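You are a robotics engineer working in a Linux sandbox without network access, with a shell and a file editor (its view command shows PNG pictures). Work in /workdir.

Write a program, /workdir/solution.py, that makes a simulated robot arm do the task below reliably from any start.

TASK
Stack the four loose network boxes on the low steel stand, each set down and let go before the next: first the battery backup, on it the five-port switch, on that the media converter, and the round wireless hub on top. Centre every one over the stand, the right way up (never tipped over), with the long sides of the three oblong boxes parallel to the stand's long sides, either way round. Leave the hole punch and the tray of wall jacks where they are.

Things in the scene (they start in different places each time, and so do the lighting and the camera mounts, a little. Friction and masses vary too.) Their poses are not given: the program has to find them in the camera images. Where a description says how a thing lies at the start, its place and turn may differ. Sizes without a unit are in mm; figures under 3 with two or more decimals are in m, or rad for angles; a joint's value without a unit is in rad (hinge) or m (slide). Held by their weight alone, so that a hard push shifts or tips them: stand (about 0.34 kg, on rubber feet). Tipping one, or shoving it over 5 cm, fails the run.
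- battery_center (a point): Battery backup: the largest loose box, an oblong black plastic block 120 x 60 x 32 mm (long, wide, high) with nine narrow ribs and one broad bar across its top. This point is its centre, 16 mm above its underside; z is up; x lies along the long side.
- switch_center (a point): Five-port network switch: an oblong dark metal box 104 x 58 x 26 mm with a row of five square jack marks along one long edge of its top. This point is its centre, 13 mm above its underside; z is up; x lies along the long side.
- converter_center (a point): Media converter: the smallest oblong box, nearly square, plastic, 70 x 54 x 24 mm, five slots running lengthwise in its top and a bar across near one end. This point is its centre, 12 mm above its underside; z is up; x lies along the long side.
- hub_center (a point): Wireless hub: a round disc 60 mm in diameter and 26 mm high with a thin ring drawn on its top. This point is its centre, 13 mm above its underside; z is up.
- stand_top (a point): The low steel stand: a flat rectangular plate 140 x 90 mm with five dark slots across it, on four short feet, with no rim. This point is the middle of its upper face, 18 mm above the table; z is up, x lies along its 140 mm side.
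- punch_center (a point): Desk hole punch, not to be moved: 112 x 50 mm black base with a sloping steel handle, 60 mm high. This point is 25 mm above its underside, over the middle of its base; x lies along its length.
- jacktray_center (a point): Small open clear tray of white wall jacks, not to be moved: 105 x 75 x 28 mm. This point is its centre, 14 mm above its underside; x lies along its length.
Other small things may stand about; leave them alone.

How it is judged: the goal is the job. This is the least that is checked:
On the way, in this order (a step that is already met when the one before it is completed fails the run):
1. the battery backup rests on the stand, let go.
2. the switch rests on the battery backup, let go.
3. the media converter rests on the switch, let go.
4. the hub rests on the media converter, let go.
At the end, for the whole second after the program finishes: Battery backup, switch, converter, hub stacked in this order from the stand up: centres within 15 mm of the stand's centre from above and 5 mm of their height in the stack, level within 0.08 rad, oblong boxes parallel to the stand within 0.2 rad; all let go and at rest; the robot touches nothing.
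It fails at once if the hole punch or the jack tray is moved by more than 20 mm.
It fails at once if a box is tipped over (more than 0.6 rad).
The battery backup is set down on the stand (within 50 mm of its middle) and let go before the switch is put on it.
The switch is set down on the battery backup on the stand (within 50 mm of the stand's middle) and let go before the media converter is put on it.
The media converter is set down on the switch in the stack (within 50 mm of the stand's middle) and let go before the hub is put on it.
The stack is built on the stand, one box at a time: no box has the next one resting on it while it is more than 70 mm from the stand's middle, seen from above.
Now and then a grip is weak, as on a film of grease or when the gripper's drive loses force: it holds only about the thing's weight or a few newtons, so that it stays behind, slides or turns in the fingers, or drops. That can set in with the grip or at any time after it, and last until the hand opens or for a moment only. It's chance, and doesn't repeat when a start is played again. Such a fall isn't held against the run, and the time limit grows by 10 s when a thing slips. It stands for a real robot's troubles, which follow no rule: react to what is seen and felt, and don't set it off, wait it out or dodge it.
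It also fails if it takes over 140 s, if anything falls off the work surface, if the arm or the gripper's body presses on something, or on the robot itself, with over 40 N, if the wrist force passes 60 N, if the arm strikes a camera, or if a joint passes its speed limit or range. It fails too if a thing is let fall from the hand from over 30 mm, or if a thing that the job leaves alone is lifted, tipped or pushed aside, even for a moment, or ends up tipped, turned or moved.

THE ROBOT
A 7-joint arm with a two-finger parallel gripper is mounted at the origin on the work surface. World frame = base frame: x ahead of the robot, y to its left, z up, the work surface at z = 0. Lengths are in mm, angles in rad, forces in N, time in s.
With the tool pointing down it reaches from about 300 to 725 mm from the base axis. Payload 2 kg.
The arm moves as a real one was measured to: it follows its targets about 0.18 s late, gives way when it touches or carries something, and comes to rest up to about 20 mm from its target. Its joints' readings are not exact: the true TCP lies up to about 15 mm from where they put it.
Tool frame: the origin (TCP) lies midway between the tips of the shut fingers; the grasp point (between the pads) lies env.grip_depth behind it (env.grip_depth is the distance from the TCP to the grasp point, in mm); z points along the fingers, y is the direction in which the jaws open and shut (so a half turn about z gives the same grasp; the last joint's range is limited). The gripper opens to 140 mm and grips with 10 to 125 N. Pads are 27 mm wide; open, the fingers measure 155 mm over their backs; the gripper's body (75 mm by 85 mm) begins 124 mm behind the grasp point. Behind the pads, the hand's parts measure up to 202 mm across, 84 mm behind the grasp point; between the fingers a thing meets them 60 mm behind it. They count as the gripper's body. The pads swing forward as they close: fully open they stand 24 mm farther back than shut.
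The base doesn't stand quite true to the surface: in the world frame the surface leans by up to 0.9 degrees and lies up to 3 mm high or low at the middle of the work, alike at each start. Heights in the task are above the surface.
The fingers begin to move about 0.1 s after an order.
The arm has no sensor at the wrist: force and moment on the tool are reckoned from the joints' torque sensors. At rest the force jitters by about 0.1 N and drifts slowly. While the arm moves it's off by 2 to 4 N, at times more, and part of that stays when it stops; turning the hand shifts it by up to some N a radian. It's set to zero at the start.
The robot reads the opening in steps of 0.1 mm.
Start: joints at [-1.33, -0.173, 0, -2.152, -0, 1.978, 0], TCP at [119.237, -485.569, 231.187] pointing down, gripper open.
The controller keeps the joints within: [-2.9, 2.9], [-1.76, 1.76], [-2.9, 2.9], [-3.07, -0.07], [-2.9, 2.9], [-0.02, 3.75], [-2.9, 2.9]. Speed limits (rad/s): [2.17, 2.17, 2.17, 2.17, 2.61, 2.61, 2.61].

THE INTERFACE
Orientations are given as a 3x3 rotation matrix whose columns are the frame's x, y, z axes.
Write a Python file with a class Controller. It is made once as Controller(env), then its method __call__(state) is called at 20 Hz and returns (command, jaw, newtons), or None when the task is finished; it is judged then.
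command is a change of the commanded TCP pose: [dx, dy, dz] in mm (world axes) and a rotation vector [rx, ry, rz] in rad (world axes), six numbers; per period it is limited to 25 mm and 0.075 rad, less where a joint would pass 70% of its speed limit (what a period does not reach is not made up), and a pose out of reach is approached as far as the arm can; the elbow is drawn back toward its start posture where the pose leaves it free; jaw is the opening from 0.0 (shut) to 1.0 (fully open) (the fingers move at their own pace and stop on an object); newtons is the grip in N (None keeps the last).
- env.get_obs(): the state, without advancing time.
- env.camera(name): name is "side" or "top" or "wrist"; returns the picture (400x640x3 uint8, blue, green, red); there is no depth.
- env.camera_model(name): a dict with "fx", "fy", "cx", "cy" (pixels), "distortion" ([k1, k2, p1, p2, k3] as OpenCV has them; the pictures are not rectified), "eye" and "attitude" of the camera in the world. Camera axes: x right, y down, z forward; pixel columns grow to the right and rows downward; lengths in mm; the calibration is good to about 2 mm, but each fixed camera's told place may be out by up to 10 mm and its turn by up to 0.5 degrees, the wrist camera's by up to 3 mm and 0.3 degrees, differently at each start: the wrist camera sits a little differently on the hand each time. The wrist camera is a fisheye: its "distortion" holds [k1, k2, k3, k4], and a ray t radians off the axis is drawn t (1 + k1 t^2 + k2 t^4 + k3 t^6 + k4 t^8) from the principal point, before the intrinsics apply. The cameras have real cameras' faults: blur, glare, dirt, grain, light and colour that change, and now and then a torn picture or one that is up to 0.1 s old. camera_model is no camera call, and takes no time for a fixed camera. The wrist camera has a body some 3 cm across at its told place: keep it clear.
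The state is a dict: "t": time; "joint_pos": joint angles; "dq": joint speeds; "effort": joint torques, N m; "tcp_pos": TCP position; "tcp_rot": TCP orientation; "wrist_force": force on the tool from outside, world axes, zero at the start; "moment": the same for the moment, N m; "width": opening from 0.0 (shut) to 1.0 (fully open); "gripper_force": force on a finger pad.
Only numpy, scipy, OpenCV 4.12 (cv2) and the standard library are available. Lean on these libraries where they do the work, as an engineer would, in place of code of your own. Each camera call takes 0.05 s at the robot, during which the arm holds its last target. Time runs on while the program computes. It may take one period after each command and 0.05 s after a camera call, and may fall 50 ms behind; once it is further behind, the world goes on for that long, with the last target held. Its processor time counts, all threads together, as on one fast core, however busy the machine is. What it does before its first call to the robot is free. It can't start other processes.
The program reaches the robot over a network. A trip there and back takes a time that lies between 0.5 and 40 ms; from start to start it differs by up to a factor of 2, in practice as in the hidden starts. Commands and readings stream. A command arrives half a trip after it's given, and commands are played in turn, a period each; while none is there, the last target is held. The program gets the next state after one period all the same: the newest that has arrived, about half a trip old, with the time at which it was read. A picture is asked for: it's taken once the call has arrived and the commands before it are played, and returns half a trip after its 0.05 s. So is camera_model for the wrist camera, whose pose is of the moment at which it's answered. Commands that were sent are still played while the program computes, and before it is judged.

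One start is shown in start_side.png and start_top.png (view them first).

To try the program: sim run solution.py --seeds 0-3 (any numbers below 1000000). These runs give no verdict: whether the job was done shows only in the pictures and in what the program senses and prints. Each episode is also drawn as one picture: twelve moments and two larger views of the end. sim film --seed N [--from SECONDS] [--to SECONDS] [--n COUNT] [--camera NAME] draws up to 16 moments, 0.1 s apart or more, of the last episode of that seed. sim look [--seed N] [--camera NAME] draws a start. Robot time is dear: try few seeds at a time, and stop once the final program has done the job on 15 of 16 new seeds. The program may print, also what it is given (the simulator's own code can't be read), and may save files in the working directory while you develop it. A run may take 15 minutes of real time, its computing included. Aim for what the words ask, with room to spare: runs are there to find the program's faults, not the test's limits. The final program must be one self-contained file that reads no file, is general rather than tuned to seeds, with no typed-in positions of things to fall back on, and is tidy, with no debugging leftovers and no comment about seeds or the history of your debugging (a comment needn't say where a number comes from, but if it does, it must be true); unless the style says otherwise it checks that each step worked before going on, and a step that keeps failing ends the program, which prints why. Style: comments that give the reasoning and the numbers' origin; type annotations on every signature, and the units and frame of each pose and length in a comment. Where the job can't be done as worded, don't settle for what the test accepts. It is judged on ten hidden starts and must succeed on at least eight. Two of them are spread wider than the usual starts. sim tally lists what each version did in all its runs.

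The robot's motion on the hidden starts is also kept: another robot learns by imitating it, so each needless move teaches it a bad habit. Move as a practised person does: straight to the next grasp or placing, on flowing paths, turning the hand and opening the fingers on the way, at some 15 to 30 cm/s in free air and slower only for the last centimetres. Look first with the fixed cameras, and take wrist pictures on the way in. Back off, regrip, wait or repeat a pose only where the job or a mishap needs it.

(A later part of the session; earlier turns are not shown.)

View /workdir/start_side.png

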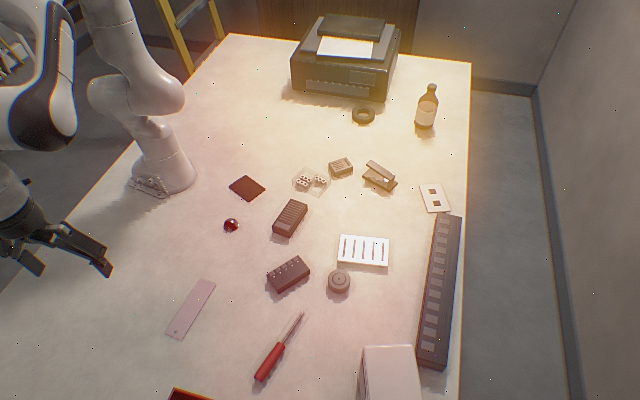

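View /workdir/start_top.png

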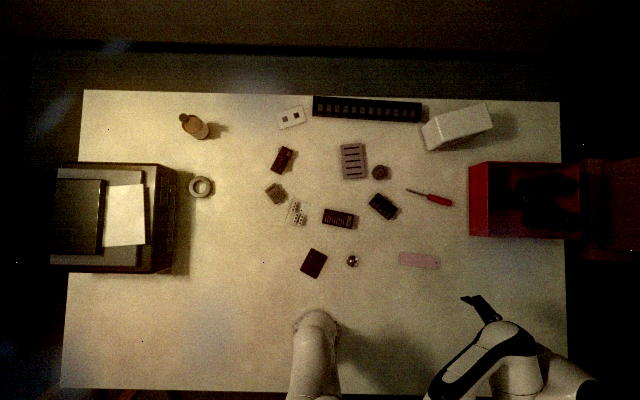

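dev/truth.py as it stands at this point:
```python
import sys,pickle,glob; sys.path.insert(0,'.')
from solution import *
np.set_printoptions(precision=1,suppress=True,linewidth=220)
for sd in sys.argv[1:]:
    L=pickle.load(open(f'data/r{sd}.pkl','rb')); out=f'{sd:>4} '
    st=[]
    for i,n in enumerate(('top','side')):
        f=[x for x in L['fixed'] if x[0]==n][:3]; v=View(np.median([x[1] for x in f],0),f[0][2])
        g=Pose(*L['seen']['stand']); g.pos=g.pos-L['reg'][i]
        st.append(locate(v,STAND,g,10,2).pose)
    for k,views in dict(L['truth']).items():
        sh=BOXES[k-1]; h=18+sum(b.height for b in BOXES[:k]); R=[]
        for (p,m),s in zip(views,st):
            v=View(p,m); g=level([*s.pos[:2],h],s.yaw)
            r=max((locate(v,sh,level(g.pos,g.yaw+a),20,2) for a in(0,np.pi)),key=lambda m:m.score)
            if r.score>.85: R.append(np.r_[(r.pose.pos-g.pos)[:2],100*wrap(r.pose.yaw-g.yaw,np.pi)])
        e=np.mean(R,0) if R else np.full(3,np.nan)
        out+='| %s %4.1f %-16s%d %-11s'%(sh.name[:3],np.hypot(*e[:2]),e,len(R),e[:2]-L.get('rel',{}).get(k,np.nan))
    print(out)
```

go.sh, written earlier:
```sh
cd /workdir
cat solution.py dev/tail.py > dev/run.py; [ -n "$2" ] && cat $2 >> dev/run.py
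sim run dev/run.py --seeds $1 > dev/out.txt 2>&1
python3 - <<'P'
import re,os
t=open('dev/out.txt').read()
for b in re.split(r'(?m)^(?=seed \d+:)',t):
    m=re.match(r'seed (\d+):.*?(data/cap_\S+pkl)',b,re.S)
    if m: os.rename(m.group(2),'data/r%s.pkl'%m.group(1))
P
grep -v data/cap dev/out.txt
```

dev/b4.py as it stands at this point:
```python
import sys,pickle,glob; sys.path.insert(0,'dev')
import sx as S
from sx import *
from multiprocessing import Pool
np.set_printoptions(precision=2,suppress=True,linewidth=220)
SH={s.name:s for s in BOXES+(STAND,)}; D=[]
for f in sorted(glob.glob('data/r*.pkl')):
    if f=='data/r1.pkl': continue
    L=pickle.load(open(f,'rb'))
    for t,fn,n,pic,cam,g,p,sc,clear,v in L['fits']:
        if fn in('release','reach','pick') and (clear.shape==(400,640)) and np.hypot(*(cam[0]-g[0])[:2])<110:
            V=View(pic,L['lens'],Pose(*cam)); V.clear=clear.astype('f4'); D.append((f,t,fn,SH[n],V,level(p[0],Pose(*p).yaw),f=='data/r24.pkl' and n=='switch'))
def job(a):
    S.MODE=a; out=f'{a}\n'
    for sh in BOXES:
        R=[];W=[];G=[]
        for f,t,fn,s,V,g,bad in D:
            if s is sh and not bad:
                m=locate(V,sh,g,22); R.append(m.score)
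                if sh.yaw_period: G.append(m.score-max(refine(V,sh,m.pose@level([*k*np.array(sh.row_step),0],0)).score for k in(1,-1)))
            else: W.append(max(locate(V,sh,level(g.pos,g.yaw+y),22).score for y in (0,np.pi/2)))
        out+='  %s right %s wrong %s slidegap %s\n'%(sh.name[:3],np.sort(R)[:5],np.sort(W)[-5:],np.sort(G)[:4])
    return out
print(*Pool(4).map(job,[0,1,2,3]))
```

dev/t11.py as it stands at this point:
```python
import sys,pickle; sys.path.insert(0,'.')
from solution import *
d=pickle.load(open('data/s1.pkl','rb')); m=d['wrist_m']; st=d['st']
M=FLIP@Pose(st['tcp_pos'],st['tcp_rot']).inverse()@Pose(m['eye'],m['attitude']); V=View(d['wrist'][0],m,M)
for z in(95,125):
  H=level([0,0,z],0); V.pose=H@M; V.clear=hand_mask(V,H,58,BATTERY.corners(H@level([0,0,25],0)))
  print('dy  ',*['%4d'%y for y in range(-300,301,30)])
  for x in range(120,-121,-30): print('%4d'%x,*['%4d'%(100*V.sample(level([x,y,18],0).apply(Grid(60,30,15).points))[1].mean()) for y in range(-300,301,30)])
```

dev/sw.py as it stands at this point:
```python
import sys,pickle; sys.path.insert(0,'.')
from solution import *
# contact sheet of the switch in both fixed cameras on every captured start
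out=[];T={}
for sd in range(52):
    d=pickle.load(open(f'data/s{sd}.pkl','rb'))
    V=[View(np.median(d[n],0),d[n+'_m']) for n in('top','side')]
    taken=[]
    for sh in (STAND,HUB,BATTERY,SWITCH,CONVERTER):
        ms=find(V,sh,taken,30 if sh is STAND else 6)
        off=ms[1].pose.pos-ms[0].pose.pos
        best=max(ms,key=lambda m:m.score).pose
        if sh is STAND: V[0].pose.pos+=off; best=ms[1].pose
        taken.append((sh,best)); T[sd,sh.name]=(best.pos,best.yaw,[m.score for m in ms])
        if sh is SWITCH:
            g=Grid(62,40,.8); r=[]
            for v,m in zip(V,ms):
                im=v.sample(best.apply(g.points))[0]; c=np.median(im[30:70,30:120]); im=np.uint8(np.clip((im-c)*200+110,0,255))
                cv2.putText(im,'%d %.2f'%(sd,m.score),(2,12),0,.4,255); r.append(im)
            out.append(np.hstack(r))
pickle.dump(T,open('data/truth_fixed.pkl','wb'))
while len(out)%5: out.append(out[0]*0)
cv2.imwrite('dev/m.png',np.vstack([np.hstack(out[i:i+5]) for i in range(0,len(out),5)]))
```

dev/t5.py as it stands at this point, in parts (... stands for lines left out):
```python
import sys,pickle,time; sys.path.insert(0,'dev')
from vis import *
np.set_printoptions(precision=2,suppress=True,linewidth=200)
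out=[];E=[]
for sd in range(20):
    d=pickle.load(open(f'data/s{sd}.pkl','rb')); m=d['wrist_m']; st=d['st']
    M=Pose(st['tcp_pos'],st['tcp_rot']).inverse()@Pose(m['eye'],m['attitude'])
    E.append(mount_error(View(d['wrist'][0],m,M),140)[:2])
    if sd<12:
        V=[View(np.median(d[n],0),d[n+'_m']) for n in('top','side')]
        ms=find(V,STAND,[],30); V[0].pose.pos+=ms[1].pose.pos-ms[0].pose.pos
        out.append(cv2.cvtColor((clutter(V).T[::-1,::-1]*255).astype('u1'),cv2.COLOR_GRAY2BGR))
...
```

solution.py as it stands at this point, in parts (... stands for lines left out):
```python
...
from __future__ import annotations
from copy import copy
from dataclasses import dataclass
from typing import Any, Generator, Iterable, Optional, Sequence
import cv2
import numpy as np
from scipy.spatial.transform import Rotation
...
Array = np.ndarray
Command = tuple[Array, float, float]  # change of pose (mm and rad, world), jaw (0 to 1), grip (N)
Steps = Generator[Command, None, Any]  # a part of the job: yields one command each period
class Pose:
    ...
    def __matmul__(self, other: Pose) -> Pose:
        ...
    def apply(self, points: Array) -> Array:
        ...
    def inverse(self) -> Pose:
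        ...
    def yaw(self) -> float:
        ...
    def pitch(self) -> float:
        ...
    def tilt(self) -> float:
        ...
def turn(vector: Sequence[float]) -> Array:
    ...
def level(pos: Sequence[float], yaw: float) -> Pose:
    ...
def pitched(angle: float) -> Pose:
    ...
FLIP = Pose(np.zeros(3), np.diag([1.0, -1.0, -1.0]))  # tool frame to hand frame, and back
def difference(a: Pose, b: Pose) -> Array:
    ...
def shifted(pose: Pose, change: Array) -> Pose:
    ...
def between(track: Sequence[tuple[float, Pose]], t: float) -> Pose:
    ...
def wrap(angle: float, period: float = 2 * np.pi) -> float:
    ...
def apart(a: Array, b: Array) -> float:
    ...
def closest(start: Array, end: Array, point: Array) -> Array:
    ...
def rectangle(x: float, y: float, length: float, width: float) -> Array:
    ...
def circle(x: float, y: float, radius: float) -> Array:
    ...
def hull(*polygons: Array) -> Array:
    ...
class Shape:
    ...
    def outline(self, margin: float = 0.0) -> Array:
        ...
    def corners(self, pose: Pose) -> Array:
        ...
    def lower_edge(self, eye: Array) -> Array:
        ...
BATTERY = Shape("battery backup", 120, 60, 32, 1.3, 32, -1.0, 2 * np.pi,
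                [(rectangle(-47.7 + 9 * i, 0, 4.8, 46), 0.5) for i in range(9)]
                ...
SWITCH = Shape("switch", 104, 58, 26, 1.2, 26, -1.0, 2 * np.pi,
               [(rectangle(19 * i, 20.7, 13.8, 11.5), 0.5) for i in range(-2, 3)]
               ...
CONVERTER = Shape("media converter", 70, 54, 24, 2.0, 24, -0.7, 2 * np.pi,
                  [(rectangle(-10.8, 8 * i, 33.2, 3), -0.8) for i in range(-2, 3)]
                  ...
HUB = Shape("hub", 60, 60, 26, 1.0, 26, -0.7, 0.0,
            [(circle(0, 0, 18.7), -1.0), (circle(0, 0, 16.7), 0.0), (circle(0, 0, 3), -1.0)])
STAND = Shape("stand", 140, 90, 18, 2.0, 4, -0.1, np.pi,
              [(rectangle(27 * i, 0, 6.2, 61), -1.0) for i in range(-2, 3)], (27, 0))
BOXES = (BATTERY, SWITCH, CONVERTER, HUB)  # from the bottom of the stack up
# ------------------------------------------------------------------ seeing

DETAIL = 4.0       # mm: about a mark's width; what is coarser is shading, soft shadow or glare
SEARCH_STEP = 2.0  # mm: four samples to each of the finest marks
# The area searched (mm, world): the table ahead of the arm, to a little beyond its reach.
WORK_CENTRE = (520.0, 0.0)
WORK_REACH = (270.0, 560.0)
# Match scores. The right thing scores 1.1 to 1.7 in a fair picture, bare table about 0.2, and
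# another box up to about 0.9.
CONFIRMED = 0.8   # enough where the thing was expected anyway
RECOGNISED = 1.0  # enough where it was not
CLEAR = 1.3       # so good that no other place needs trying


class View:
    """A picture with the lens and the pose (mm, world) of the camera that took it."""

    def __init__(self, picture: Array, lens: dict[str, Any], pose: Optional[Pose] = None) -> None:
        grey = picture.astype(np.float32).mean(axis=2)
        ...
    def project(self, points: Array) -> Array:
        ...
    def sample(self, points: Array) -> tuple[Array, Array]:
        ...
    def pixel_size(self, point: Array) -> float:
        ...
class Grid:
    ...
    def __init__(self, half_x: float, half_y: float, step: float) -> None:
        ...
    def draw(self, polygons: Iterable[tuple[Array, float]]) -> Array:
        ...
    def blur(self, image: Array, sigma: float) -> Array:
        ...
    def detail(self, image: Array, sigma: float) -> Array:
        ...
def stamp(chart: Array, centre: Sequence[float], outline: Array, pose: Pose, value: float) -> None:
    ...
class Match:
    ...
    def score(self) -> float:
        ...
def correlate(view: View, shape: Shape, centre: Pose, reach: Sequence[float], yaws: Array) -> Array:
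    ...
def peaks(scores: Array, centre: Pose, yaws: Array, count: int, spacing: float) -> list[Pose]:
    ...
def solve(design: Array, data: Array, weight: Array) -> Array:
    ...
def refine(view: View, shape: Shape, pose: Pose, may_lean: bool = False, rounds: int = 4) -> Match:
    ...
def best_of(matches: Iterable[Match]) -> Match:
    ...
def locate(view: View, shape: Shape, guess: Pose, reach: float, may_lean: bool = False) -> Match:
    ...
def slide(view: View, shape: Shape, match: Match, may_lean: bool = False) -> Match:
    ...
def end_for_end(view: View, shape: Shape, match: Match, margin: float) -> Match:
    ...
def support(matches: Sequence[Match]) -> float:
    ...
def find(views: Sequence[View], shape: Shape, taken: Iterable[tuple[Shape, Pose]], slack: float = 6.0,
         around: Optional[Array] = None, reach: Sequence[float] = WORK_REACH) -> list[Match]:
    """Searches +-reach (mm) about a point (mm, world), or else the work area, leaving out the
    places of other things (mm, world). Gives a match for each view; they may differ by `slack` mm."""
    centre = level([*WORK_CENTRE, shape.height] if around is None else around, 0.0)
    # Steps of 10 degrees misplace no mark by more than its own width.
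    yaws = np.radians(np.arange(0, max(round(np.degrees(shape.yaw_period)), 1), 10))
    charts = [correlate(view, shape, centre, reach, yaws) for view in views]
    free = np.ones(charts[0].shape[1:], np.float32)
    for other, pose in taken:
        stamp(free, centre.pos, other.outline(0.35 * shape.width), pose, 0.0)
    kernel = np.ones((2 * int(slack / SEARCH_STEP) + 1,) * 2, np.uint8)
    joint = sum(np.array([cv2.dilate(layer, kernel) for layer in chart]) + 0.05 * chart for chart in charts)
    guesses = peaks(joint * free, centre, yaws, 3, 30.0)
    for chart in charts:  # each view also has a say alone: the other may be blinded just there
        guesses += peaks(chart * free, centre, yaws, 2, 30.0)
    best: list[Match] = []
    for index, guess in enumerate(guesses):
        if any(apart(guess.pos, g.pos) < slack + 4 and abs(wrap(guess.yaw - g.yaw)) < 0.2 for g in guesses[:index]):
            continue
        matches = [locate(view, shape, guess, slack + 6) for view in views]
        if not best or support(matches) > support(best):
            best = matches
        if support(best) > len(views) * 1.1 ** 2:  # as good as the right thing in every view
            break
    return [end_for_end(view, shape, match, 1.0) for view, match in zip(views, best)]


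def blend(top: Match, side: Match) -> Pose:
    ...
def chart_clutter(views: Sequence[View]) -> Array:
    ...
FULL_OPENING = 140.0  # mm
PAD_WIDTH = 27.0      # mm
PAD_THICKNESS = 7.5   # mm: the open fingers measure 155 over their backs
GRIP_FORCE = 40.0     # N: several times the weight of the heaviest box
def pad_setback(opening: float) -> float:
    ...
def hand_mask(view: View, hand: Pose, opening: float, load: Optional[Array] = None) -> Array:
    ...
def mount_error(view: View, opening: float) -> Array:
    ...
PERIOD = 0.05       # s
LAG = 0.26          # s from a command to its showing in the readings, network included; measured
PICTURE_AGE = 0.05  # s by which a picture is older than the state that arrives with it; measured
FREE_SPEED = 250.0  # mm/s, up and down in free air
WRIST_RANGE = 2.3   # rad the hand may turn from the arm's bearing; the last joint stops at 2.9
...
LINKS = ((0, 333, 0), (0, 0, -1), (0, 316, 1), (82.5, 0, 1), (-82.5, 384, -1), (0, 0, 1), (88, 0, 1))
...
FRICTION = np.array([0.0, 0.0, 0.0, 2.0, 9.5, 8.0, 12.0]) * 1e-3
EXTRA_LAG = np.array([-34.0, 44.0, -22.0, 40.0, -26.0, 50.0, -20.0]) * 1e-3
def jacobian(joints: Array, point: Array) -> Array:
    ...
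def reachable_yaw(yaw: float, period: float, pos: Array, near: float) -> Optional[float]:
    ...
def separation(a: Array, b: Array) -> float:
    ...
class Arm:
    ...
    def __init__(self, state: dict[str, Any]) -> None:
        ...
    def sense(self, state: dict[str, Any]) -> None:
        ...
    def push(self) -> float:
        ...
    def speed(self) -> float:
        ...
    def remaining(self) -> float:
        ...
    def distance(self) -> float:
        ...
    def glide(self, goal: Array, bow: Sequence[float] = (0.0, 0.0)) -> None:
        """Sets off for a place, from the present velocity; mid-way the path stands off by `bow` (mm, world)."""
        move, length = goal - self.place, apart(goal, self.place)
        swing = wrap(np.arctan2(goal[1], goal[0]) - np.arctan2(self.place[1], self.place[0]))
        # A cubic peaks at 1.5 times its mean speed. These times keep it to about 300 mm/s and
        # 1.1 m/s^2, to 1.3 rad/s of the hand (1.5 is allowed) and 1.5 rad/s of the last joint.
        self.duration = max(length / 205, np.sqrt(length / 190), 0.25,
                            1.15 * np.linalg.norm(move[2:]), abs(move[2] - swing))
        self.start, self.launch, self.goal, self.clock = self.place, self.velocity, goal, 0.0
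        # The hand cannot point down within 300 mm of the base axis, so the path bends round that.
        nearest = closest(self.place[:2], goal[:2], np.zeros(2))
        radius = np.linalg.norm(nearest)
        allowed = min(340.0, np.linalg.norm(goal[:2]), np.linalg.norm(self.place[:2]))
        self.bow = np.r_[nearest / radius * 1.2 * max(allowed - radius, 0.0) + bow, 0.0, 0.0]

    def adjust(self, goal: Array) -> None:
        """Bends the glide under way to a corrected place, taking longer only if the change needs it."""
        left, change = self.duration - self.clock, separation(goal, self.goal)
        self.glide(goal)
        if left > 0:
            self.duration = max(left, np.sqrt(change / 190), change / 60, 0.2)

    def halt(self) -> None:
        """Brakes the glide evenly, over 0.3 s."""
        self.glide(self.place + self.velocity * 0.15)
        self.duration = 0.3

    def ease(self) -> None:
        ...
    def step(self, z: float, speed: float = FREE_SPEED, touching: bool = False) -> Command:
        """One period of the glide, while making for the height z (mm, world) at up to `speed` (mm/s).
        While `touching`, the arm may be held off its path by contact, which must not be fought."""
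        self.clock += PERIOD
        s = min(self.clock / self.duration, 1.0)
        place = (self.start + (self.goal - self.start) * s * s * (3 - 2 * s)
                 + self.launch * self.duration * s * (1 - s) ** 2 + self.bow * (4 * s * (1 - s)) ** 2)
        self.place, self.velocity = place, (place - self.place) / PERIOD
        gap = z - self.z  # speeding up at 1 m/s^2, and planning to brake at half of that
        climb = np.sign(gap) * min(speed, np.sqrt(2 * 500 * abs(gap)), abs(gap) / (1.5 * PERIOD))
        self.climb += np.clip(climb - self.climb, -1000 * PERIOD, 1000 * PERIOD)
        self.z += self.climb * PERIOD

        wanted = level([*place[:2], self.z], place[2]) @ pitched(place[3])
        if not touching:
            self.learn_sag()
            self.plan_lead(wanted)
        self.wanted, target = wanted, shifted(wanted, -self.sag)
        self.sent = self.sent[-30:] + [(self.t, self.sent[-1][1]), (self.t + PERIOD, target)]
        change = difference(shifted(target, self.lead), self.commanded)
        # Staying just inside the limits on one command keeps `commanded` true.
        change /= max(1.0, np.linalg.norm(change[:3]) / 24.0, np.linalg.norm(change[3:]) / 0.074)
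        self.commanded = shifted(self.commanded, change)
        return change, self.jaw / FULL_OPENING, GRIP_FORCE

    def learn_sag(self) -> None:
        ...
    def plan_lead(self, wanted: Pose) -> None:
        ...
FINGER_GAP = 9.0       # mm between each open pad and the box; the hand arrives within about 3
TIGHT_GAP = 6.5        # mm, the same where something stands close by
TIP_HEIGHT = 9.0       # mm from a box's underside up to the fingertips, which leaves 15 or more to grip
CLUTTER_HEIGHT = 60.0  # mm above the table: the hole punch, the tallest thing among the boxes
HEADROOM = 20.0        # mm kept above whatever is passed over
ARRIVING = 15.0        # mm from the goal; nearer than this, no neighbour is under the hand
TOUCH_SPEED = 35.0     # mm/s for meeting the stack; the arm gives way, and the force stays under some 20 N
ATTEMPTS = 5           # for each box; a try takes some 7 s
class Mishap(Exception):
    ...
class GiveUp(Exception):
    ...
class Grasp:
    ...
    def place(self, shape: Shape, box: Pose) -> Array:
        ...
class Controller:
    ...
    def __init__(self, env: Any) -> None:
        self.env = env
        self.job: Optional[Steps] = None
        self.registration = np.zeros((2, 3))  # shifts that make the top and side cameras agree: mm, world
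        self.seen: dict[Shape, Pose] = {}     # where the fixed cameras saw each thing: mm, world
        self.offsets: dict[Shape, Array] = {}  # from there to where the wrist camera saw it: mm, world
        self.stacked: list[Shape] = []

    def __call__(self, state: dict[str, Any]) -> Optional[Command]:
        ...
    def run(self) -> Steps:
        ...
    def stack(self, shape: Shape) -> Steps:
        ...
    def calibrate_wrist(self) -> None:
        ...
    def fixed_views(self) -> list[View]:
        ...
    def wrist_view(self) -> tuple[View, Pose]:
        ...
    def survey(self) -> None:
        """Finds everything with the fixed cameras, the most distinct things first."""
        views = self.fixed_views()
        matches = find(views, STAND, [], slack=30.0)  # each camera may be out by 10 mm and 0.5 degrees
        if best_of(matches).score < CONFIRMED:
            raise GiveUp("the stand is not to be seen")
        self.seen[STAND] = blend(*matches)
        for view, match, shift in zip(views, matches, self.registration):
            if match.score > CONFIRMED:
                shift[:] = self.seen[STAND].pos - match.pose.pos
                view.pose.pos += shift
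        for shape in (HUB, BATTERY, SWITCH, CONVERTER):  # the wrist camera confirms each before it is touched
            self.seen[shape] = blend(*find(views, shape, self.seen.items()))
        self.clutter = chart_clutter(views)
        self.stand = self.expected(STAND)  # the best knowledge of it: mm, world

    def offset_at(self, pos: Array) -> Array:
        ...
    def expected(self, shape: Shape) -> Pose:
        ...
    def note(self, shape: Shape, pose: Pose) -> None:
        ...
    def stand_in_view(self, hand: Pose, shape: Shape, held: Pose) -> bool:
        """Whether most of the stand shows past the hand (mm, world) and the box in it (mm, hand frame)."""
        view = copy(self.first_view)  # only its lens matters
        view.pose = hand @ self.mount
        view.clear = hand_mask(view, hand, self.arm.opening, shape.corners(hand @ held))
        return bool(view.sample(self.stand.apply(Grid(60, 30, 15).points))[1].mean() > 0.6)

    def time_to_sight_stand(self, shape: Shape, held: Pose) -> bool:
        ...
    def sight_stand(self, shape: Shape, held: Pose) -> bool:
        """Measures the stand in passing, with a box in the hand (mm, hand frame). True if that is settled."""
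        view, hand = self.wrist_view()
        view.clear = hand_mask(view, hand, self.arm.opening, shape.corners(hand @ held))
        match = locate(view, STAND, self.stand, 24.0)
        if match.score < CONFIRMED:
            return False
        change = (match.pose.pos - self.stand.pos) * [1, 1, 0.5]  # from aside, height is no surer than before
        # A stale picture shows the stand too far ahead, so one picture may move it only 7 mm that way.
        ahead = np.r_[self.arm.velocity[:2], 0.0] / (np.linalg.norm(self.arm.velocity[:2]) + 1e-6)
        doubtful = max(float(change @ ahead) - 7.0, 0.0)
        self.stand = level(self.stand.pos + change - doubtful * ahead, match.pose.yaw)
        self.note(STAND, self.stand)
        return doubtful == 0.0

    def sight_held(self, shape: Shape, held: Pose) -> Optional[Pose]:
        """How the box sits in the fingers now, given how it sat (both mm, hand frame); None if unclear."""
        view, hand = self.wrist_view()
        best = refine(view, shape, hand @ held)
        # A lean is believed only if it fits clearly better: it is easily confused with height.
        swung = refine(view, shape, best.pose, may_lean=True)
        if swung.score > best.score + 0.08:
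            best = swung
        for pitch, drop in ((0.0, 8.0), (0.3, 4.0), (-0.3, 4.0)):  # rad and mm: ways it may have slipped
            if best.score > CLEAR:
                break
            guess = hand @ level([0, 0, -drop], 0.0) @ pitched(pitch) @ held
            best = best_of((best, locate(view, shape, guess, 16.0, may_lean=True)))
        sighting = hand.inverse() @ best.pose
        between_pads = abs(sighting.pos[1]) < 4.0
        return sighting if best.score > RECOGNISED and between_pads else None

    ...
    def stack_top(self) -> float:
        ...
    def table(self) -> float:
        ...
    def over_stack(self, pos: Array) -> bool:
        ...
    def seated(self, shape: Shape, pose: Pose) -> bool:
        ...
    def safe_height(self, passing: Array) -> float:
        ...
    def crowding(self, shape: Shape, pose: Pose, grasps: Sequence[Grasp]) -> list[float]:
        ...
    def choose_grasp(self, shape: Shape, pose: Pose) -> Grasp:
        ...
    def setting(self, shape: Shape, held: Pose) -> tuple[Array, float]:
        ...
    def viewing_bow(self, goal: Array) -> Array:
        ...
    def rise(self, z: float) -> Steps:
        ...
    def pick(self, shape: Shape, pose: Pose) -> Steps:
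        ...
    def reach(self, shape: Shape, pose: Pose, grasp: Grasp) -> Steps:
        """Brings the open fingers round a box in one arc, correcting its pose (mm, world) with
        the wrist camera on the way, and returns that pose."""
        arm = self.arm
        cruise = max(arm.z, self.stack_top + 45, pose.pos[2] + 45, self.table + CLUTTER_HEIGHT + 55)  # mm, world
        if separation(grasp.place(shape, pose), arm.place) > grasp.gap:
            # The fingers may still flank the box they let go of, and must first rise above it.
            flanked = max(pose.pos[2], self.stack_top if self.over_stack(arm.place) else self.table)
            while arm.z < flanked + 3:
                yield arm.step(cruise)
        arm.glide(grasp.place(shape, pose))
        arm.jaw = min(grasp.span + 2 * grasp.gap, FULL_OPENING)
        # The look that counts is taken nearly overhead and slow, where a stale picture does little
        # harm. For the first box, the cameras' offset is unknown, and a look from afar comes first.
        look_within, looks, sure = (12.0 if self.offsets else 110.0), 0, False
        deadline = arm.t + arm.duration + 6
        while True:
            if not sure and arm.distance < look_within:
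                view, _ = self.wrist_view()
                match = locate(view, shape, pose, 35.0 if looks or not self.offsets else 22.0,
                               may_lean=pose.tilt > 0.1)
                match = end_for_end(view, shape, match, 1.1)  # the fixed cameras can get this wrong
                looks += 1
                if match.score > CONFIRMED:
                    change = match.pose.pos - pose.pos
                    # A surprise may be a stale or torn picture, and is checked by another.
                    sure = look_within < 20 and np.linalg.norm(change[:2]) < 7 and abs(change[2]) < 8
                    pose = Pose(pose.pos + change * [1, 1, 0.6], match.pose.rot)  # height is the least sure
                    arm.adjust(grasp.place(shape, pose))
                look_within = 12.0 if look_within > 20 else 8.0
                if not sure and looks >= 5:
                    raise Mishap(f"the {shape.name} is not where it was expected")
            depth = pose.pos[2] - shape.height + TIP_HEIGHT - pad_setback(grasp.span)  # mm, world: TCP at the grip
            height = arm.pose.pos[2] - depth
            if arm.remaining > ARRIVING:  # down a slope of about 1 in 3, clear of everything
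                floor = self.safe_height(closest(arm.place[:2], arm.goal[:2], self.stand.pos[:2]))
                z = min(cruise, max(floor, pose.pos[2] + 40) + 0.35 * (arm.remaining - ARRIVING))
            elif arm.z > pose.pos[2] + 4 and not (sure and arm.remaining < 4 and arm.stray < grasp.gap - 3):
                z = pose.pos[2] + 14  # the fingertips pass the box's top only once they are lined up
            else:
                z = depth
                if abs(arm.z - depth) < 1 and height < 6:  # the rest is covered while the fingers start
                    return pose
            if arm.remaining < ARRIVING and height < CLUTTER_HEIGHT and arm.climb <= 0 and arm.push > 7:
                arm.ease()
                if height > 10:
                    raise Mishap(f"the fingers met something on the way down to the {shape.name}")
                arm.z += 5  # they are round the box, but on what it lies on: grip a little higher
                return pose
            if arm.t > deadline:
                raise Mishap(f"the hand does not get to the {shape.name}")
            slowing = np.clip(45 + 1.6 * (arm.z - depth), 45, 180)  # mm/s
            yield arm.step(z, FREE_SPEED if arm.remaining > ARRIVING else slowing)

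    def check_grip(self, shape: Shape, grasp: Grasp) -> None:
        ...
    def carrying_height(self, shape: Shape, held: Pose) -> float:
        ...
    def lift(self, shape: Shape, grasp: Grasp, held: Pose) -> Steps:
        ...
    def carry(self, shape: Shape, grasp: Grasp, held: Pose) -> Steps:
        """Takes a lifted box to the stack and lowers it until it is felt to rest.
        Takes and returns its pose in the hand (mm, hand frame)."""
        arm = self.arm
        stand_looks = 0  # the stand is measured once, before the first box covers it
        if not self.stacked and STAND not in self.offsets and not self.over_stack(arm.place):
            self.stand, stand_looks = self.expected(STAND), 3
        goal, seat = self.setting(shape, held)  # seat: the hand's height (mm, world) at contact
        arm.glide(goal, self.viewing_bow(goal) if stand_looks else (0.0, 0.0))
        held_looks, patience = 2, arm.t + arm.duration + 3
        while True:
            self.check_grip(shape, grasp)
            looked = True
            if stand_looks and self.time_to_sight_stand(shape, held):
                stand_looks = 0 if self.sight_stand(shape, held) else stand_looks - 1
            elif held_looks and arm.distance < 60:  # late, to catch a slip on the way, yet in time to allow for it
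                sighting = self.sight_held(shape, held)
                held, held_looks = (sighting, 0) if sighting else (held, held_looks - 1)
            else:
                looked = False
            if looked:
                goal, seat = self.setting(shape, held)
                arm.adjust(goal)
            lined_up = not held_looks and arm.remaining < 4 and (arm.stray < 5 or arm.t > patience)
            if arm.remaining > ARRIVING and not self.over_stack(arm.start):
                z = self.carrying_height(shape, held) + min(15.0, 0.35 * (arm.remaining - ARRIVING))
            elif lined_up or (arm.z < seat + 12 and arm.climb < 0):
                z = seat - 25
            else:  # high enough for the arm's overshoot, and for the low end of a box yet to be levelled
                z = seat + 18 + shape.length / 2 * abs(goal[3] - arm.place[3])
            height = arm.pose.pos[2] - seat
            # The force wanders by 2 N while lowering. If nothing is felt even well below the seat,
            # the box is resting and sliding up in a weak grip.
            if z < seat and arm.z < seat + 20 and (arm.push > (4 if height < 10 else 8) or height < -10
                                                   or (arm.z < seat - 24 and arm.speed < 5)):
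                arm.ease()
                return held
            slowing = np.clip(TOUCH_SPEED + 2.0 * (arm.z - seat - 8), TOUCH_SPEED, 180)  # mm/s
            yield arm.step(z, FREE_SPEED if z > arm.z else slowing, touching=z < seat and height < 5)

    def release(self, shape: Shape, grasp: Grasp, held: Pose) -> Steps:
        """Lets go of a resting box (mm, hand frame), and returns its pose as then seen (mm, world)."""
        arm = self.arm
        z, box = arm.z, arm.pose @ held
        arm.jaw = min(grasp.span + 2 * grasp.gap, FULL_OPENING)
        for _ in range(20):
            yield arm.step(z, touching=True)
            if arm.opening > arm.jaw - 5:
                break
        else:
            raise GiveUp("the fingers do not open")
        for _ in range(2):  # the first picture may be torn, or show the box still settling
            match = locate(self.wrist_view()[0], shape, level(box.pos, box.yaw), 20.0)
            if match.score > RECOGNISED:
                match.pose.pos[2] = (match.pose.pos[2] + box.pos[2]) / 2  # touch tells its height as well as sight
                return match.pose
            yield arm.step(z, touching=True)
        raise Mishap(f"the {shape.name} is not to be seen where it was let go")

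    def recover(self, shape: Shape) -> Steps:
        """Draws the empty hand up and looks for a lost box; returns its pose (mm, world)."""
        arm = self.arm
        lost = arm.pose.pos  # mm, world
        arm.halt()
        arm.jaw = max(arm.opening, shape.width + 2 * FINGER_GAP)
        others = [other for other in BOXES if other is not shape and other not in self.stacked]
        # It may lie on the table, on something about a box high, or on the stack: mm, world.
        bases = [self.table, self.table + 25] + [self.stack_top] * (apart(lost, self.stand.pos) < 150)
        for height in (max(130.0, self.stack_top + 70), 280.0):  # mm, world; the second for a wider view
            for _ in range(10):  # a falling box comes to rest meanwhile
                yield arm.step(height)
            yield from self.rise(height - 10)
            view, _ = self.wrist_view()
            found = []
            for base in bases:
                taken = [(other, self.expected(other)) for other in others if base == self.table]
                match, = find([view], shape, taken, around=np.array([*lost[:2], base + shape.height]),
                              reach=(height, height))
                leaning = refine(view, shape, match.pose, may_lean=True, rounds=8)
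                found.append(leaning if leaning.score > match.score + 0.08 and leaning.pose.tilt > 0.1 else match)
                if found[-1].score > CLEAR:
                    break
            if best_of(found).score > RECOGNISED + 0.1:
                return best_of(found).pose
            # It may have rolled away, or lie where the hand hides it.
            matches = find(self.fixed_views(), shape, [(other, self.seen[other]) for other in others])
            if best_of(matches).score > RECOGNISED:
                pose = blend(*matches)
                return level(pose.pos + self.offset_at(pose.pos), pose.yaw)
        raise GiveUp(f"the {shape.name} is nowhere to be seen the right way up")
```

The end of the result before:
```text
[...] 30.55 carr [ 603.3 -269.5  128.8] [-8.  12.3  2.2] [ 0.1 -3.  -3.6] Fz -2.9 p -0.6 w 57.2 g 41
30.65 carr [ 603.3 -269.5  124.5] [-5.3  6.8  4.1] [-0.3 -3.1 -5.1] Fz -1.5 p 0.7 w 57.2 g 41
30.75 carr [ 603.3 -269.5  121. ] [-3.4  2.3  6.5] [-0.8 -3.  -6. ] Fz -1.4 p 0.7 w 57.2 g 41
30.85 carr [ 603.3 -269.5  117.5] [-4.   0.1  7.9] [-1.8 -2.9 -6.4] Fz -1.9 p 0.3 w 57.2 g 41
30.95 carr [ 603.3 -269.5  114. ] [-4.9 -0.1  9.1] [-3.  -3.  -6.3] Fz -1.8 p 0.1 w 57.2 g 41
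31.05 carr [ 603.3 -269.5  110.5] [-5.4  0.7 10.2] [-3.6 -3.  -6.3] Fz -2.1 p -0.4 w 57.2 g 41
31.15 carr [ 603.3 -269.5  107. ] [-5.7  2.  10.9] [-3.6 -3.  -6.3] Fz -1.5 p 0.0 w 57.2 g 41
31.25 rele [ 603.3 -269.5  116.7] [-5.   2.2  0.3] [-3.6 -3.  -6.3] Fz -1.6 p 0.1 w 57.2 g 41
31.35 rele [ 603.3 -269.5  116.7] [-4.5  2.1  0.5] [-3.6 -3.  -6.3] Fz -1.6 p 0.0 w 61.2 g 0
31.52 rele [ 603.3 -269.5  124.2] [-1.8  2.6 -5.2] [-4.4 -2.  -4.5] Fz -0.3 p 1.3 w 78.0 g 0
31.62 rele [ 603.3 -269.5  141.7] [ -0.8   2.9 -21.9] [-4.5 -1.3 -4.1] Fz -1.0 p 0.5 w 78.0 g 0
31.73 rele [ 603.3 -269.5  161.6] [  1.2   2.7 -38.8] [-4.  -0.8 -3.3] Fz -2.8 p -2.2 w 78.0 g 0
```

```bash
cd /workdir && python3 - <<'E'
s=open('solution.py').read()
def R(a,b):
    global s
    assert s.count(a)==1,(s.count(a),a); s=s.replace(a,b)
# thresholds
R('''# Match scores. The right thing scores 1.1 to 1.7 in a fair picture, bare table about 0.2, and
# another box up to about 0.9.
CONFIRMED = 0.8   # enough where the thing was expected anyway
RECOGNISED = 1.0  # enough where it was not
CLEAR = 1.3       # so good that no other place needs trying
''','''ARM_REACH = (300.0, 790.0)  # mm from the base axis: where the hand can point down, and a box's length more
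# Match scores, as measured. The right thing scores 1.2 to 1.7 in a fair picture and about 0.9
# with glare across it. A plain dark thing scores up to 0.55 in a wrist view, and a box with a
# like row of marks up to 1.1.
PLAUSIBLE = 0.6   # enough to go and take a closer look
CONFIRMED = 0.75  # enough where the thing was expected anyway
RECOGNISED = 1.1  # enough where it was not
CLEAR = 1.3       # so good that no other place needs trying
'''.replace("and a box's length more","and half a box more"))
R('''    free = np.ones(charts[0].shape[1:], np.float32)
''','''    places = Grid(*reach, SEARCH_STEP)
    radius = np.hypot(places.x + centre.pos[0], places.y + centre.pos[1])
    free = np.float32((ARM_REACH[0] < radius) & (radius < ARM_REACH[1]))
''')
R('''    guesses = peaks(joint * free, centre, yaws, 3, 30.0)
    for chart in charts:  # each view also has a say alone: the other may be blinded just there
        guesses += peaks(chart * free, centre, yaws, 2, 30.0)
''','''    # Each of two views also has a say alone, since the other may be blinded just there.
    rankings = [peaks(chart * free, centre, yaws, 4, 30.0) for chart in ([joint, *charts] if charts[1:] else charts)]
    guesses = [guess for rank in zip(*rankings) for guess in rank]
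''')
R('''        if support(best) > len(views) * 1.1 ** 2:  # as good as the right thing in every view
            break
''','''        # Good in every view settles it at once; good in one, when the likeliest places have been tried.
        if support(best) > RECOGNISED ** 2 * (len(views) if index < 5 else 1):
            break
''')
# turning finishes early
R('''        self.duration = max(length / 205, np.sqrt(length / 190), 0.25,
                            1.15 * np.linalg.norm(move[2:]), abs(move[2] - swing))
''','''        turning = max(1.15 * np.linalg.norm(move[2:]), abs(move[2] - swing), 0.25)
        travel = max(length / 205, np.sqrt(length / 190), turning)
        # The turn ends early where it can, so that the wrist camera has a steady view on arrival.
        self.duration = np.repeat([travel, max(turning, 0.7 * travel)], 2)  # s, for each part of a place
''')
R('''        if left > 0:
            self.duration = max(left, np.sqrt(change / 190), change / 60, 0.2)
''','''        if left.max() > 0:
            self.duration = np.maximum(left, max(np.sqrt(change / 190), change / 60, 0.2))
''')
R("self.duration = 0.3\n","self.duration[:] = 0.3\n")
R("s = min(self.clock / self.duration, 1.0)","s = np.minimum(self.clock / self.duration, 1.0)")
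R("arm.t + arm.duration + 6","arm.t + arm.duration.max() + 6")
R("arm.t + arm.duration + 3","arm.t + arm.duration.max() + 3")
R(".points))[1].mean() > 0.6)",".points))[1].mean() > 0.5)")
# heading error
R('''        change = (match.pose.pos - self.stand.pos) * [1, 1, 0.5]  # from aside, height is no surer than before
''','''        # The readings put the hand's heading out by some 0.02 rad, which counts at this distance.
        # The error is the turn between the stand as seen from the hand and from the fixed cameras.
        askew = np.clip(wrap(match.pose.yaw - self.seen[STAND].yaw, np.pi), -0.04, 0.04)
        pos = hand.pos + turn([0, 0, -askew]) @ (match.pose.pos - hand.pos)
        change = (pos - self.stand.pos) * [1, 1, 0.5]  # from aside, height is no surer than before
''')
R('''            if best.score > CLEAR:
                break
            guess = hand''','''            if best.score > RECOGNISED:
                break
            guess = hand''')
R("return sighting if best.score > RECOGNISED and between_pads else None","return sighting if best.score > CONFIRMED + 0.1 and between_pads else None")
R('''            if match.score > RECOGNISED:
                match.pose.pos[2]''','''            if match.score > CONFIRMED:
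                match.pose.pos[2]''')
open('solution.py','w').write(s)
E
grep -n "RECOGNISED\|CONFIRMED\|CLEAR" solution.py
```

```text
195:CONFIRMED = 0.75  # enough where the thing was expected anyway
196:RECOGNISED = 1.1  # enough where it was not
197:CLEAR = 1.3       # so good that no other place needs trying
423:        if matches[-1].score > CLEAR:
484:        if support(best) > RECOGNISED ** 2 * (len(views) if index < 5 else 1):
851:        if best_of(matches).score < CONFIRMED:
855:            if match.score > CONFIRMED:
904:        if match.score < CONFIRMED:
927:            if best.score > RECOGNISED:
933:        return sighting if best.score > CONFIRMED + 0.1 and between_pads else None
1088:                if match.score > CONFIRMED:
1210:            if match.score > CONFIRMED:
1237:                if found[-1].score > CLEAR:
1239:            if best_of(found).score > RECOGNISED + 0.1:
1243:            if best_of(matches).score > RECOGNISED:
```

```bash
cd /workdir && python3 - <<'E'
s=open('solution.py').read()
def R(a,b):
    global s
    assert s.count(a)==1,(s.count(a),a); s=s.replace(a,b)
R('''RECOGNISED = 1.1  # enough where it was not
CLEAR = 1.3       # so good that no other place needs trying
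''','''RECOGNISED = 1.1  # enough where it was not, if the other boxes' places are left out
CLEAR = 1.3       # so good that no other place needs trying
''')
R("return sighting if best.score > CONFIRMED + 0.1 and","return sighting if best.score > CONFIRMED and")
R('''        self.stacked: list[Shape] = []
''','''        self.stacked: list[Shape] = []
        self.refuted: list[tuple[Shape, Pose]] = []  # where the fixed cameras saw a box that is none: mm, world
''')
R('''                if not sure and looks >= 5:
''','''                if not sure and looks >= 5:
                    if match.score <= CONFIRMED:
                        self.refuted.append((shape, level(pose.pos - self.offset_at(pose.pos), pose.yaw)))
''')
i=s.index("    def recover(")
s=s[:i]+'''    def search_below(self, shape: Shape, around: Array, reach: float) -> tuple[Match, Match]:
        """Looks for a box with the wrist camera, within +-reach (mm) of a point (mm, world).
        Gives the best match on the open table, and the best anywhere."""
        view, _ = self.wrist_view()
        taken = [(other, self.expected(other)) for other in BOXES if other not in (shape, *self.stacked)]
        # It may lie on the table, on something about a box high, or on the stack: mm, world.
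        bases = [self.table, self.table + 25] + [self.stack_top] * (apart(around, self.stand.pos) < 150)
        found = []
        for base in bases:
            match, = find([view], shape, [] if found else taken,
                          around=np.array([*around[:2], base + shape.height]), reach=(reach, reach))
            leaning = refine(view, shape, match.pose, may_lean=True, rounds=8)
            found.append(leaning if leaning.score > match.score + 0.08 and leaning.pose.tilt > 0.1 else match)
            if found[-1].score > CLEAR:
                break
        return found[0], best_of(found)

    def search_table(self, shape: Shape) -> tuple[Pose, float]:
        """Looks for a box on the open table with the fixed cameras: its pose (mm, world) and score."""
        taken = [(other, pose) for other, pose in self.seen.items() if other not in (shape, *self.stacked)]
        matches = find(self.fixed_views(), shape, taken + [entry for entry in self.refuted if entry[0] is shape])
        pose = blend(*matches)
        return level(pose.pos + self.offset_at(pose.pos), pose.yaw), best_of(matches).score

    def recover(self, shape: Shape) -> Steps:
        """Draws the empty hand up and looks for a lost box; returns its pose (mm, world)."""
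        arm = self.arm
        lost = arm.pose.pos  # mm, world
        arm.halt()
        arm.jaw = max(arm.opening, shape.width + 2 * FINGER_GAP)
        hunches = []
        for height in (max(130.0, self.stack_top + 70), 280.0):  # mm, world; the second for a wider view
            for _ in range(10):  # a falling box comes to rest meanwhile
                yield arm.step(height)
            yield from self.rise(height - 10)
            on_table, best = self.search_below(shape, lost, height)
            if best.score > RECOGNISED + (0.0 if best is on_table else 0.1):
                return best.pose
            pose, score = self.search_table(shape)  # it may have rolled away, or lie where the hand hides it
            if score > RECOGNISED:
                return pose
            hunches += [(on_table.pose, on_table.score), (pose, score)]
            if self.over_stack(best.pose.pos):  # nothing on the stack resembles the next box
                hunches.append((best.pose, best.score))
        pose, score = max(hunches, key=lambda hunch: hunch[1])
        if score < PLAUSIBLE:
            raise GiveUp(f"the {shape.name} is nowhere to be seen the right way up")
        return pose
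'''
open('solution.py','w').write(s)
E
cat > dev/b5.py <<'E'
exec(open('dev/b4.py').read().split('def job')[0].replace("import sx as S\nfrom sx import *","sys.path.insert(0,'.')\nfrom solution import *"))
for sh in BOXES:
  print(sh.name,{o.name[:3]:round(max(max(locate(V,sh,level(g.pos,g.yaw+y),22).score for y in (0,np.pi/2)) for f,t,fn,s,V,g,bad in D if s is o),2) for o in BOXES if o is not sh})
E
OMP_NUM_THREADS=1 python3 dev/b5.py &
cat > dev/t5.py <<'E'
import sys,pickle,time; sys.path.insert(0,'.')
from solution import *
from multiprocessing import Pool
T=pickle.load(open('data/truth_fixed.pkl','rb'))
def job(sd):
    d=pickle.load(open(f'data/s{sd}.pkl','rb'))
    V=[View(np.median(d[n],0),d[n+'_m']) for n in('top','side')]
    t=time.process_time(); s=''; taken=[]
    for sh in (STAND,HUB,BATTERY,SWITCH,CONVERTER):
        ms=find(V,sh,taken,30 if sh is STAND else 6)
        off=ms[1].pose.pos-ms[0].pose.pos
        best=max(ms,key=lambda m:m.score).pose
        if sh is STAND: V[0].pose.pos+=off; best=ms[1].pose
        taken.append((sh,best))
        if apart(best.pos,T[sd,sh.name][0])>4: s+=f' {sh.name} {best.pos.round()} was {T[sd,sh.name][0].round()} {[round(m.score,2) for m in ms]}'
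    return sd,time.process_time()-t,s
R=Pool(3).map(job,range(52)); print([r for r in R if r[2]],np.percentile([r[1] for r in R],[0,50,100]))
E
OMP_NUM_THREADS=1 python3 dev/t5.py; wait
```

```text
[(24, 2.215290120999999, ' switch [534. -99.  26.] was [263.  13.  26.] [0.71, 0.39]')] [1.53873705 1.74507668 2.46707271]
battery backup {'swi': 0.54, 'med': 1.05, 'hub': 0.39}
switch {'bat': 0.51, 'med': 0.5, 'hub': 0.33}
media converter {'bat': 1.08, 'swi': 0.65, 'hub': 0.52}
hub {'bat': 0.36, 'swi': 0.38, 'med': 0.47}
```

```bash
cd /workdir && python3 - <<'E'
s=open('solution.py').read()
a='''            if self.over_stack(best.pose.pos):  # nothing on the stack resembles the next box
'''
b='''            if self.over_stack(best.pose.pos) and best.score > CONFIRMED:  # the stack's top looks nothing like it
'''
assert a in s; open('solution.py','w').write(s.replace(a,b))
E
bash dev/go.sh 9,24,40; python3 dev/truth.py 9 24 40
```

```text
seed 9: ran (35.73 s, 2.27 s of it while the program computed)
  peaks (forces smoothed over 0.04 s; joint_speed as a share of its limit): {'wrist_N': 10.19, 'joint_speed': 0.6}
  printed:
      6.6 reach bat d= [ 0.7 -5.   4.2] yaw 0.02 tilt [-0. -0.] fit 0.64 0.95 seen 1.00 v [-53. 200. -85.] 35ms
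      7.4 reach bat d= [1.  2.6 0.1] yaw 0.00 tilt [-0. -0.] fit 0.79 0.97 seen 0.95 v [ -30.   53. -115.] 35ms
      == gripped: track [ 0.2 -0.3] w 58.2 held [-0.1  0.  25.3] gap 9.0 shift 0.0
      11.5 sight_stand sta d= [ 1.2 -8.4  3.9] yaw 0.02 tilt [0. 0.] fit 0.70 0.96 seen 0.64 v [  81. -238.   -2.] 35ms
      11.7 sight_stand sta d= [ 2.2 -0.7  1.8] yaw 0.00 tilt [-0.  0.] fit 0.72 0.98 seen 0.61 v [  66. -196.   -5.] 45ms
      12.3 held (array([-0.6,  0.1,  0.4]), 0.01) 29ms
      14.0 release bat d= [ 1.9 -0.6 -1.2] yaw 0.01 tilt [0. 0.] fit 0.67 0.91 seen 0.85 v [ 22. -12.  20.] 30ms
      == placed: push 24 track [0.8 0.2] box-target [ 2.7 -0.5  0.6]
      15.5 reach swi d= [-1.   0.1  1.9] yaw 0.02 tilt [ 0. -0.] fit 0.58 0.93 seen 1.00 v [ -41.  110. -120.] 27ms
      == gripped: track [ 0.3 -1.7] w 55.7 held [-1.2  0.  14.9] gap 9.0 shift 0.0
      18.1 held (array([ 0.3,  0.1, -0.1]), 0.0) 28ms
      19.3 release swi d= [ 1.2 -0.4 -1.7] yaw -0.00 tilt [ 0. -0.] fit 0.55 0.90 seen 0.90 v [ 20. -11.  20.] 32ms
      == placed: push 5 track [-1.9  3.3] box-target [-0.7  2.9  0.1]
      20.6 reach med d= [-3.4 -3.1  0.3] yaw 0.01 tilt [-0. -0.] fit 0.54 0.97 seen 1.00 v [ -96.  -19. -153.] 20ms
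      == gripped: track [-0.1 -0.7] w 51.7 held [ 0.4  0.  12.2] gap 9.0 shift 0.0
      23.1 held (array([1.4, 0. , 2.6]), -0.0) 22ms
      24.4 release med d= [ 1.4 -0.6  0.2] yaw -0.00 tilt [-0.  0.] fit 0.43 0.90 seen 0.93 v [10. -5.  9.] 22ms
      == placed: push 16 track [-2.4  1.9] box-target [-1.   1.1 -0.1]
      27.1 reach hub d= [0.7 2.1 0.2] yaw -0.00 tilt [-0.  0.] fit 0.47 0.95 seen 1.00 v [ -30.   67. -126.] 7ms
      == gripped: track [ 0.2 -0.8] w 57.2 held [-0.6  0.  16. ] gap 9.0 shift 0.0
      31.0 held (array([-0.2,  0. ,  0.2]), 0.0) 21ms
      32.3 release hub d= [ 0.6  0.3 -0.3] yaw 0.00 tilt [0. 0.] fit 0.55 0.97 seen 0.99 v [19.  9. 11.] 11ms
      == placed: push 5 track [-5.   2.1] box-target [-4.3  2.2  1. ]
    All four boxes are stacked.
    t 32.8083 {'bat': array([ 1.6, -2.4,  2.6]), 'sta': array([ -0.2, -10.3,   4.5]), 'swi': array([-0.9, -9.1,  5.4]), 'med': array([ -3.7, -12.9,   4.8]), 'hub': array([ 0.8, -4.4,  4.1])}
seed 24: ran (41.59 s, 3.43 s of it while the program computed)
  peaks (forces smoothed over 0.04 s; joint_speed as a share of its limit): {'wrist_N': 9.62, 'joint_speed': 0.58}
  printed:
      5.4 reach bat d= [  4.6 -12.8   5.3] yaw 0.01 tilt [0. 0.] fit 0.50 0.83 seen 0.56 v [ 225.   85. -108.] 32ms
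      6.1 reach bat d= [ 2.4  0.2 -1.7] yaw 0.01 tilt [0. 0.] fit 0.71 0.93 seen 0.94 v [  73.   31. -110.] 44ms
      == gripped: track [-0.3 -1.5] w 58.4 held [ 0.8  0.  25.5] gap 6.5 shift 0.0
    7.9 s: the battery backup slipped from the fingers.
      found [ 619.9 -312.2   34.4] -2.66
    8.5 s: the battery backup is not in its place yet.
      9.3 reach bat d= [0.1 0.9 0.4] yaw 0.00 tilt [0. 0.] fit 0.70 0.94 seen 0.91 v [  36.   11. -177.] 32ms
      == gripped: track [1.  0.2] w 58.3 held [-0.9  0.  23.9] gap 6.5 shift 0.0
    11.1 s: the battery backup slipped from the fingers.
      found [ 615.5 -303.3   34.3] -2.65
    11.7 s: the battery backup is not in its place yet.
      12.5 reach bat d= [0.  0.5 1.5] yaw 0.00 tilt [0. 0.] fit 0.70 0.94 seen 0.91 v [  46.    7. -192.] 48ms
      == gripped: track [0.8 0.1] w 58.3 held [-0.8  0.  23.6] gap 6.5 shift 0.0
      14.7 sight_stand sta d= [-1.6 -2.   3.4] yaw 0.01 tilt [0. 0.] fit 0.63 0.94 seen 1.00 v [-270.   59.   30.] 44ms
      15.2 held (array([1.2, 0.5, 1.6]), -0.0) 30ms
      16.6 release bat d= [ 1.3 -0.4 -0.1] yaw -0.01 tilt [0. 0.] fit 0.71 0.95 seen 0.76 v [ 6. -1.  8.] 43ms
      == placed: push 4 track [-0.7 -1.1] box-target [ 0.7 -1.4  0.8]
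      18.4 reach swi d= [1.4 2.8 0.8] yaw 0.01 tilt [ 0. -0.] fit 0.62 0.95 seen 0.91 v [  42.   74. -144.] 32ms
      == gripped: track [ 1.5 -0.2] w 55.7 held [-0.7  0.  14.9] gap 9.0 shift 0.0
      21.1 held (array([ 0.2,  0.4, -0.1]), 0.0) 32ms
      22.4 release swi d= [ 0.9 -0.2 -1.5] yaw -0.00 tilt [ 0. -0.] fit 0.59 0.95 seen 0.85 v [ 0. -2.  0.] 43ms
      == placed: push 18 track [-0.4  1.1] box-target [0.5 0.9 0.2]
      25.8 reach med d= [ 6.2 12.9 -4.4] yaw 0.01 tilt [-0.  0.] fit 0.54 0.99 seen 0.98 v [ -10.   42. -139.] 20ms
      26.3 reach med d= [0.1 0.1 0.5] yaw 0.00 tilt [-0.  0.] fit 0.58 0.98 seen 0.98 v [13. 50. 10.] 27ms
      == gripped: track [ 0.5 -0. ] w 52.0 held [ 0.1  0.  17.5] gap 9.0 shift 0.0
      30.6 held (array([-2.6,  0.2,  2.1]), 0.0) 23ms
      31.7 release med d= [ 2.3 -0.8 -1.1] yaw -0.00 tilt [ 0. -0.] fit 0.35 0.91 seen 0.91 v [ 9. -8.  9.] 47ms
      == placed: push 7 track [-1.7  3.5] box-target [0.6 2.6 0.6]
      33.8 reach hub d= [ 3.7  2.7 -3.4] yaw -0.00 tilt [-0.  0.] fit 0.48 0.90 seen 0.93 v [  32.   47. -116.] 11ms
      == gripped: track [ 1.1 -0.4] w 57.6 held [-1.   0.  18.5] gap 9.0 shift 0.0
      37.2 held (array([1. , 0.2, 2.3]), 0.0) 23ms
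      38.4 release hub d= [0.2 0.4 0.5] yaw 0.00 tilt [-0.  0.] fit 0.47 0.91 seen 0.94 v [ 0. -0.  1.] 8ms
      == placed: push 9 track [0.1 3.1] box-target [ 0.3  3.3 -0.1]
    All four boxes are stacked.
    t 38.9833 {'bat': array([  7. , -12.6,   2.1]), 'sta': array([  5.6, -13.8,   3.8]), 'swi': array([  7.6, -10.5,   3.6]), 'med': array([13.2,  1.1,  1. ]), 'hub': array([11.3, -8. ,  1.1])}
seed 40: ran (39.54 s, 1.57 s of it while the program computed)
  peaks (forces smoothed over 0.04 s; joint_speed as a share of its limit): {'wrist_N': 8.08, 'joint_speed': 0.28}
  printed:
      3.9 reach bat d= [ -7.3 -29.3  -0.4] yaw 0.02 tilt [0. 0.] fit 0.73 0.97 seen 0.45 v [ 172.  183. -105.] 47ms
      4.5 reach bat d= [ 0.7 -0.2  1.1] yaw 0.00 tilt [0. 0.] fit 0.78 0.96 seen 0.93 v [  39.   13. -129.] 39ms
      == gripped: track [-0.6  1. ] w 58.3 held [ 0.9  0.  22.6] gap 6.5 shift 0.0
      8.1 sight_stand sta d= [ 1.  20.7 -0.3] yaw 0.03 tilt [-0.  0.] fit 0.56 0.94 seen 1.00 v [-27. 269.  -9.] 39ms
      8.2 sight_stand sta d= [-7.1  4.7  0.6] yaw 0.00 tilt [-0. -0.] fit 0.51 0.87 seen 1.00 v [-33. 209. -25.] 59ms
      8.8 held (array([0.8, 0.2, 2.5]), -0.0) 32ms
      10.5 release bat d= [ 1.1  1.4 -0.7] yaw -0.01 tilt [ 0. -0.] fit 0.64 0.95 seen 0.78 v [-0. 10.  3.] 31ms
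      == placed: push 22 track [2.1 0.4] box-target [3.1 1.9 0.6]
      13.5 reach swi d= [3.1 1.3 0.8] yaw 0.01 tilt [ 0. -0.] fit 0.65 0.95 seen 0.88 v [  17.  -61. -124.] 32ms
      == gripped: track [0.5 1. ] w 56.1 held [ 0.1  0.  18.9] gap 9.0 shift 0.0
      17.6 held (array([1.2, 0.1, 0.8]), -0.0) 30ms
      18.8 release swi d= [ 2.   1.3 -0.8] yaw 0.00 tilt [ 0. -0.] fit 0.56 0.94 seen 0.86 v [14. 14. 14.] 28ms
      == placed: push 8 track [-0.4 -3.2] box-target [ 1.6 -1.9 -0.2]
      23.3 reach med d= [-1.7  1.2  2.4] yaw 0.02 tilt [-0. -0.] fit 0.53 0.92 seen 1.00 v [  -9.  -42. -123.] 23ms
      == gripped: track [ 1.8 -0.1] w 52.0 held [-1.7  0.  13.3] gap 9.0 shift 0.0
      28.7 held (array([0.8, 0.3, 4.3]), 0.0) 23ms
      30.0 release med d= [ 1.7  0.5 -2. ] yaw 0.00 tilt [-0. -0.] fit 0.53 0.96 seen 0.92 v [ 6. -2. -1.] 23ms
      == placed: push 5 track [ 0.8 -0.9] box-target [ 2.4 -0.3  0.7]
      32.1 reach hub d= [-0.5  7.6 -1.2] yaw -0.00 tilt [-0.  0.] fit 0.47 0.87 seen 1.00 v [  26.  -87. -120.] 8ms
      32.2 reach hub d= [-0.4 -2.6 -8.8] yaw -0.00 tilt [-0.  0.] fit 0.47 0.84 seen 1.00 v [  -8.  -28. -128.] 12ms
      32.3 reach hub d= [0.6 2.3 3.3] yaw -0.00 tilt [0. 0.] fit 0.37 0.79 seen 0.97 v [ -3.  -6. -70.] 27ms
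      == gripped: track [-1.3  0.4] w 57.7 held [ 1.4  0.  17.6] gap 9.0 shift 0.0
      35.5 held (array([ 0.4, -0. ,  3.8]), -0.0) 20ms
      36.7 release hub d= [0.4 0.7 1.4] yaw 0.00 tilt [-0. -0.] fit 0.52 0.91 seen 0.94 v [4. 1. 2.] 7ms
      == placed: push 6 track [ 0.4 -1.2] box-target [ 0.9 -0.5 -0.1]
    All four boxes are stacked.
    t 37.325 {'bat': array([ -6.6, -29.6,   0.4]), 'sta': array([  0.6, -21.9,   0.3]), 'swi': array([ -1.7, -26.3,   0.9]), 'med': array([ -6.8, -27.3,   1.9]), 'hub': array([ -3.4, -19.2,  -3.3])}
seed 9 drawn, picture: /workdir/pics/film_74_9.png
seed 24 drawn, picture: /workdir/pics/film_74_24.png
seed 40 drawn, picture: /workdir/pics/film_74_40.png
3 run
   9 | bat  5.2 [ 4.8 -2.   0.2]2 [ 2.1 -1.6]| swi  2.9 [2.7 1.2 3.4]   1 [ 3.4 -1.6]| med 17.4 [17.3  1.5  6.7]1 [18.3  0.4]| hub  1.2 [-1.2  0.1  0.2]2 [ 3.1 -2.2]
  24 | bat  6.5 [-0.2 -6.5 -2.2]1 [-0.9 -5. ]| swi  2.9 [-0.1 -2.9 -0.7]1 [-0.6 -3.8]| med  1.8 [ 0.3 -1.8  0.3]1 [-0.3 -4.4]| hub  1.1 [-0.1 -1.1 -0. ]1 [-0.3 -4.4]
  40 | bat 12.8 [-12.7   1.6   3.2]1 [-15.8  -0.4]| swi  6.3 [ 3.1 -5.4  0.7]1 [ 1.5 -3.6]| med  7.3 [ 6.3 -3.8  3.2]1 [ 3.9 -3.5]| hub  5.8 [ 4.4 -3.8  0. ]1 [ 3.5 -3.3]
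```

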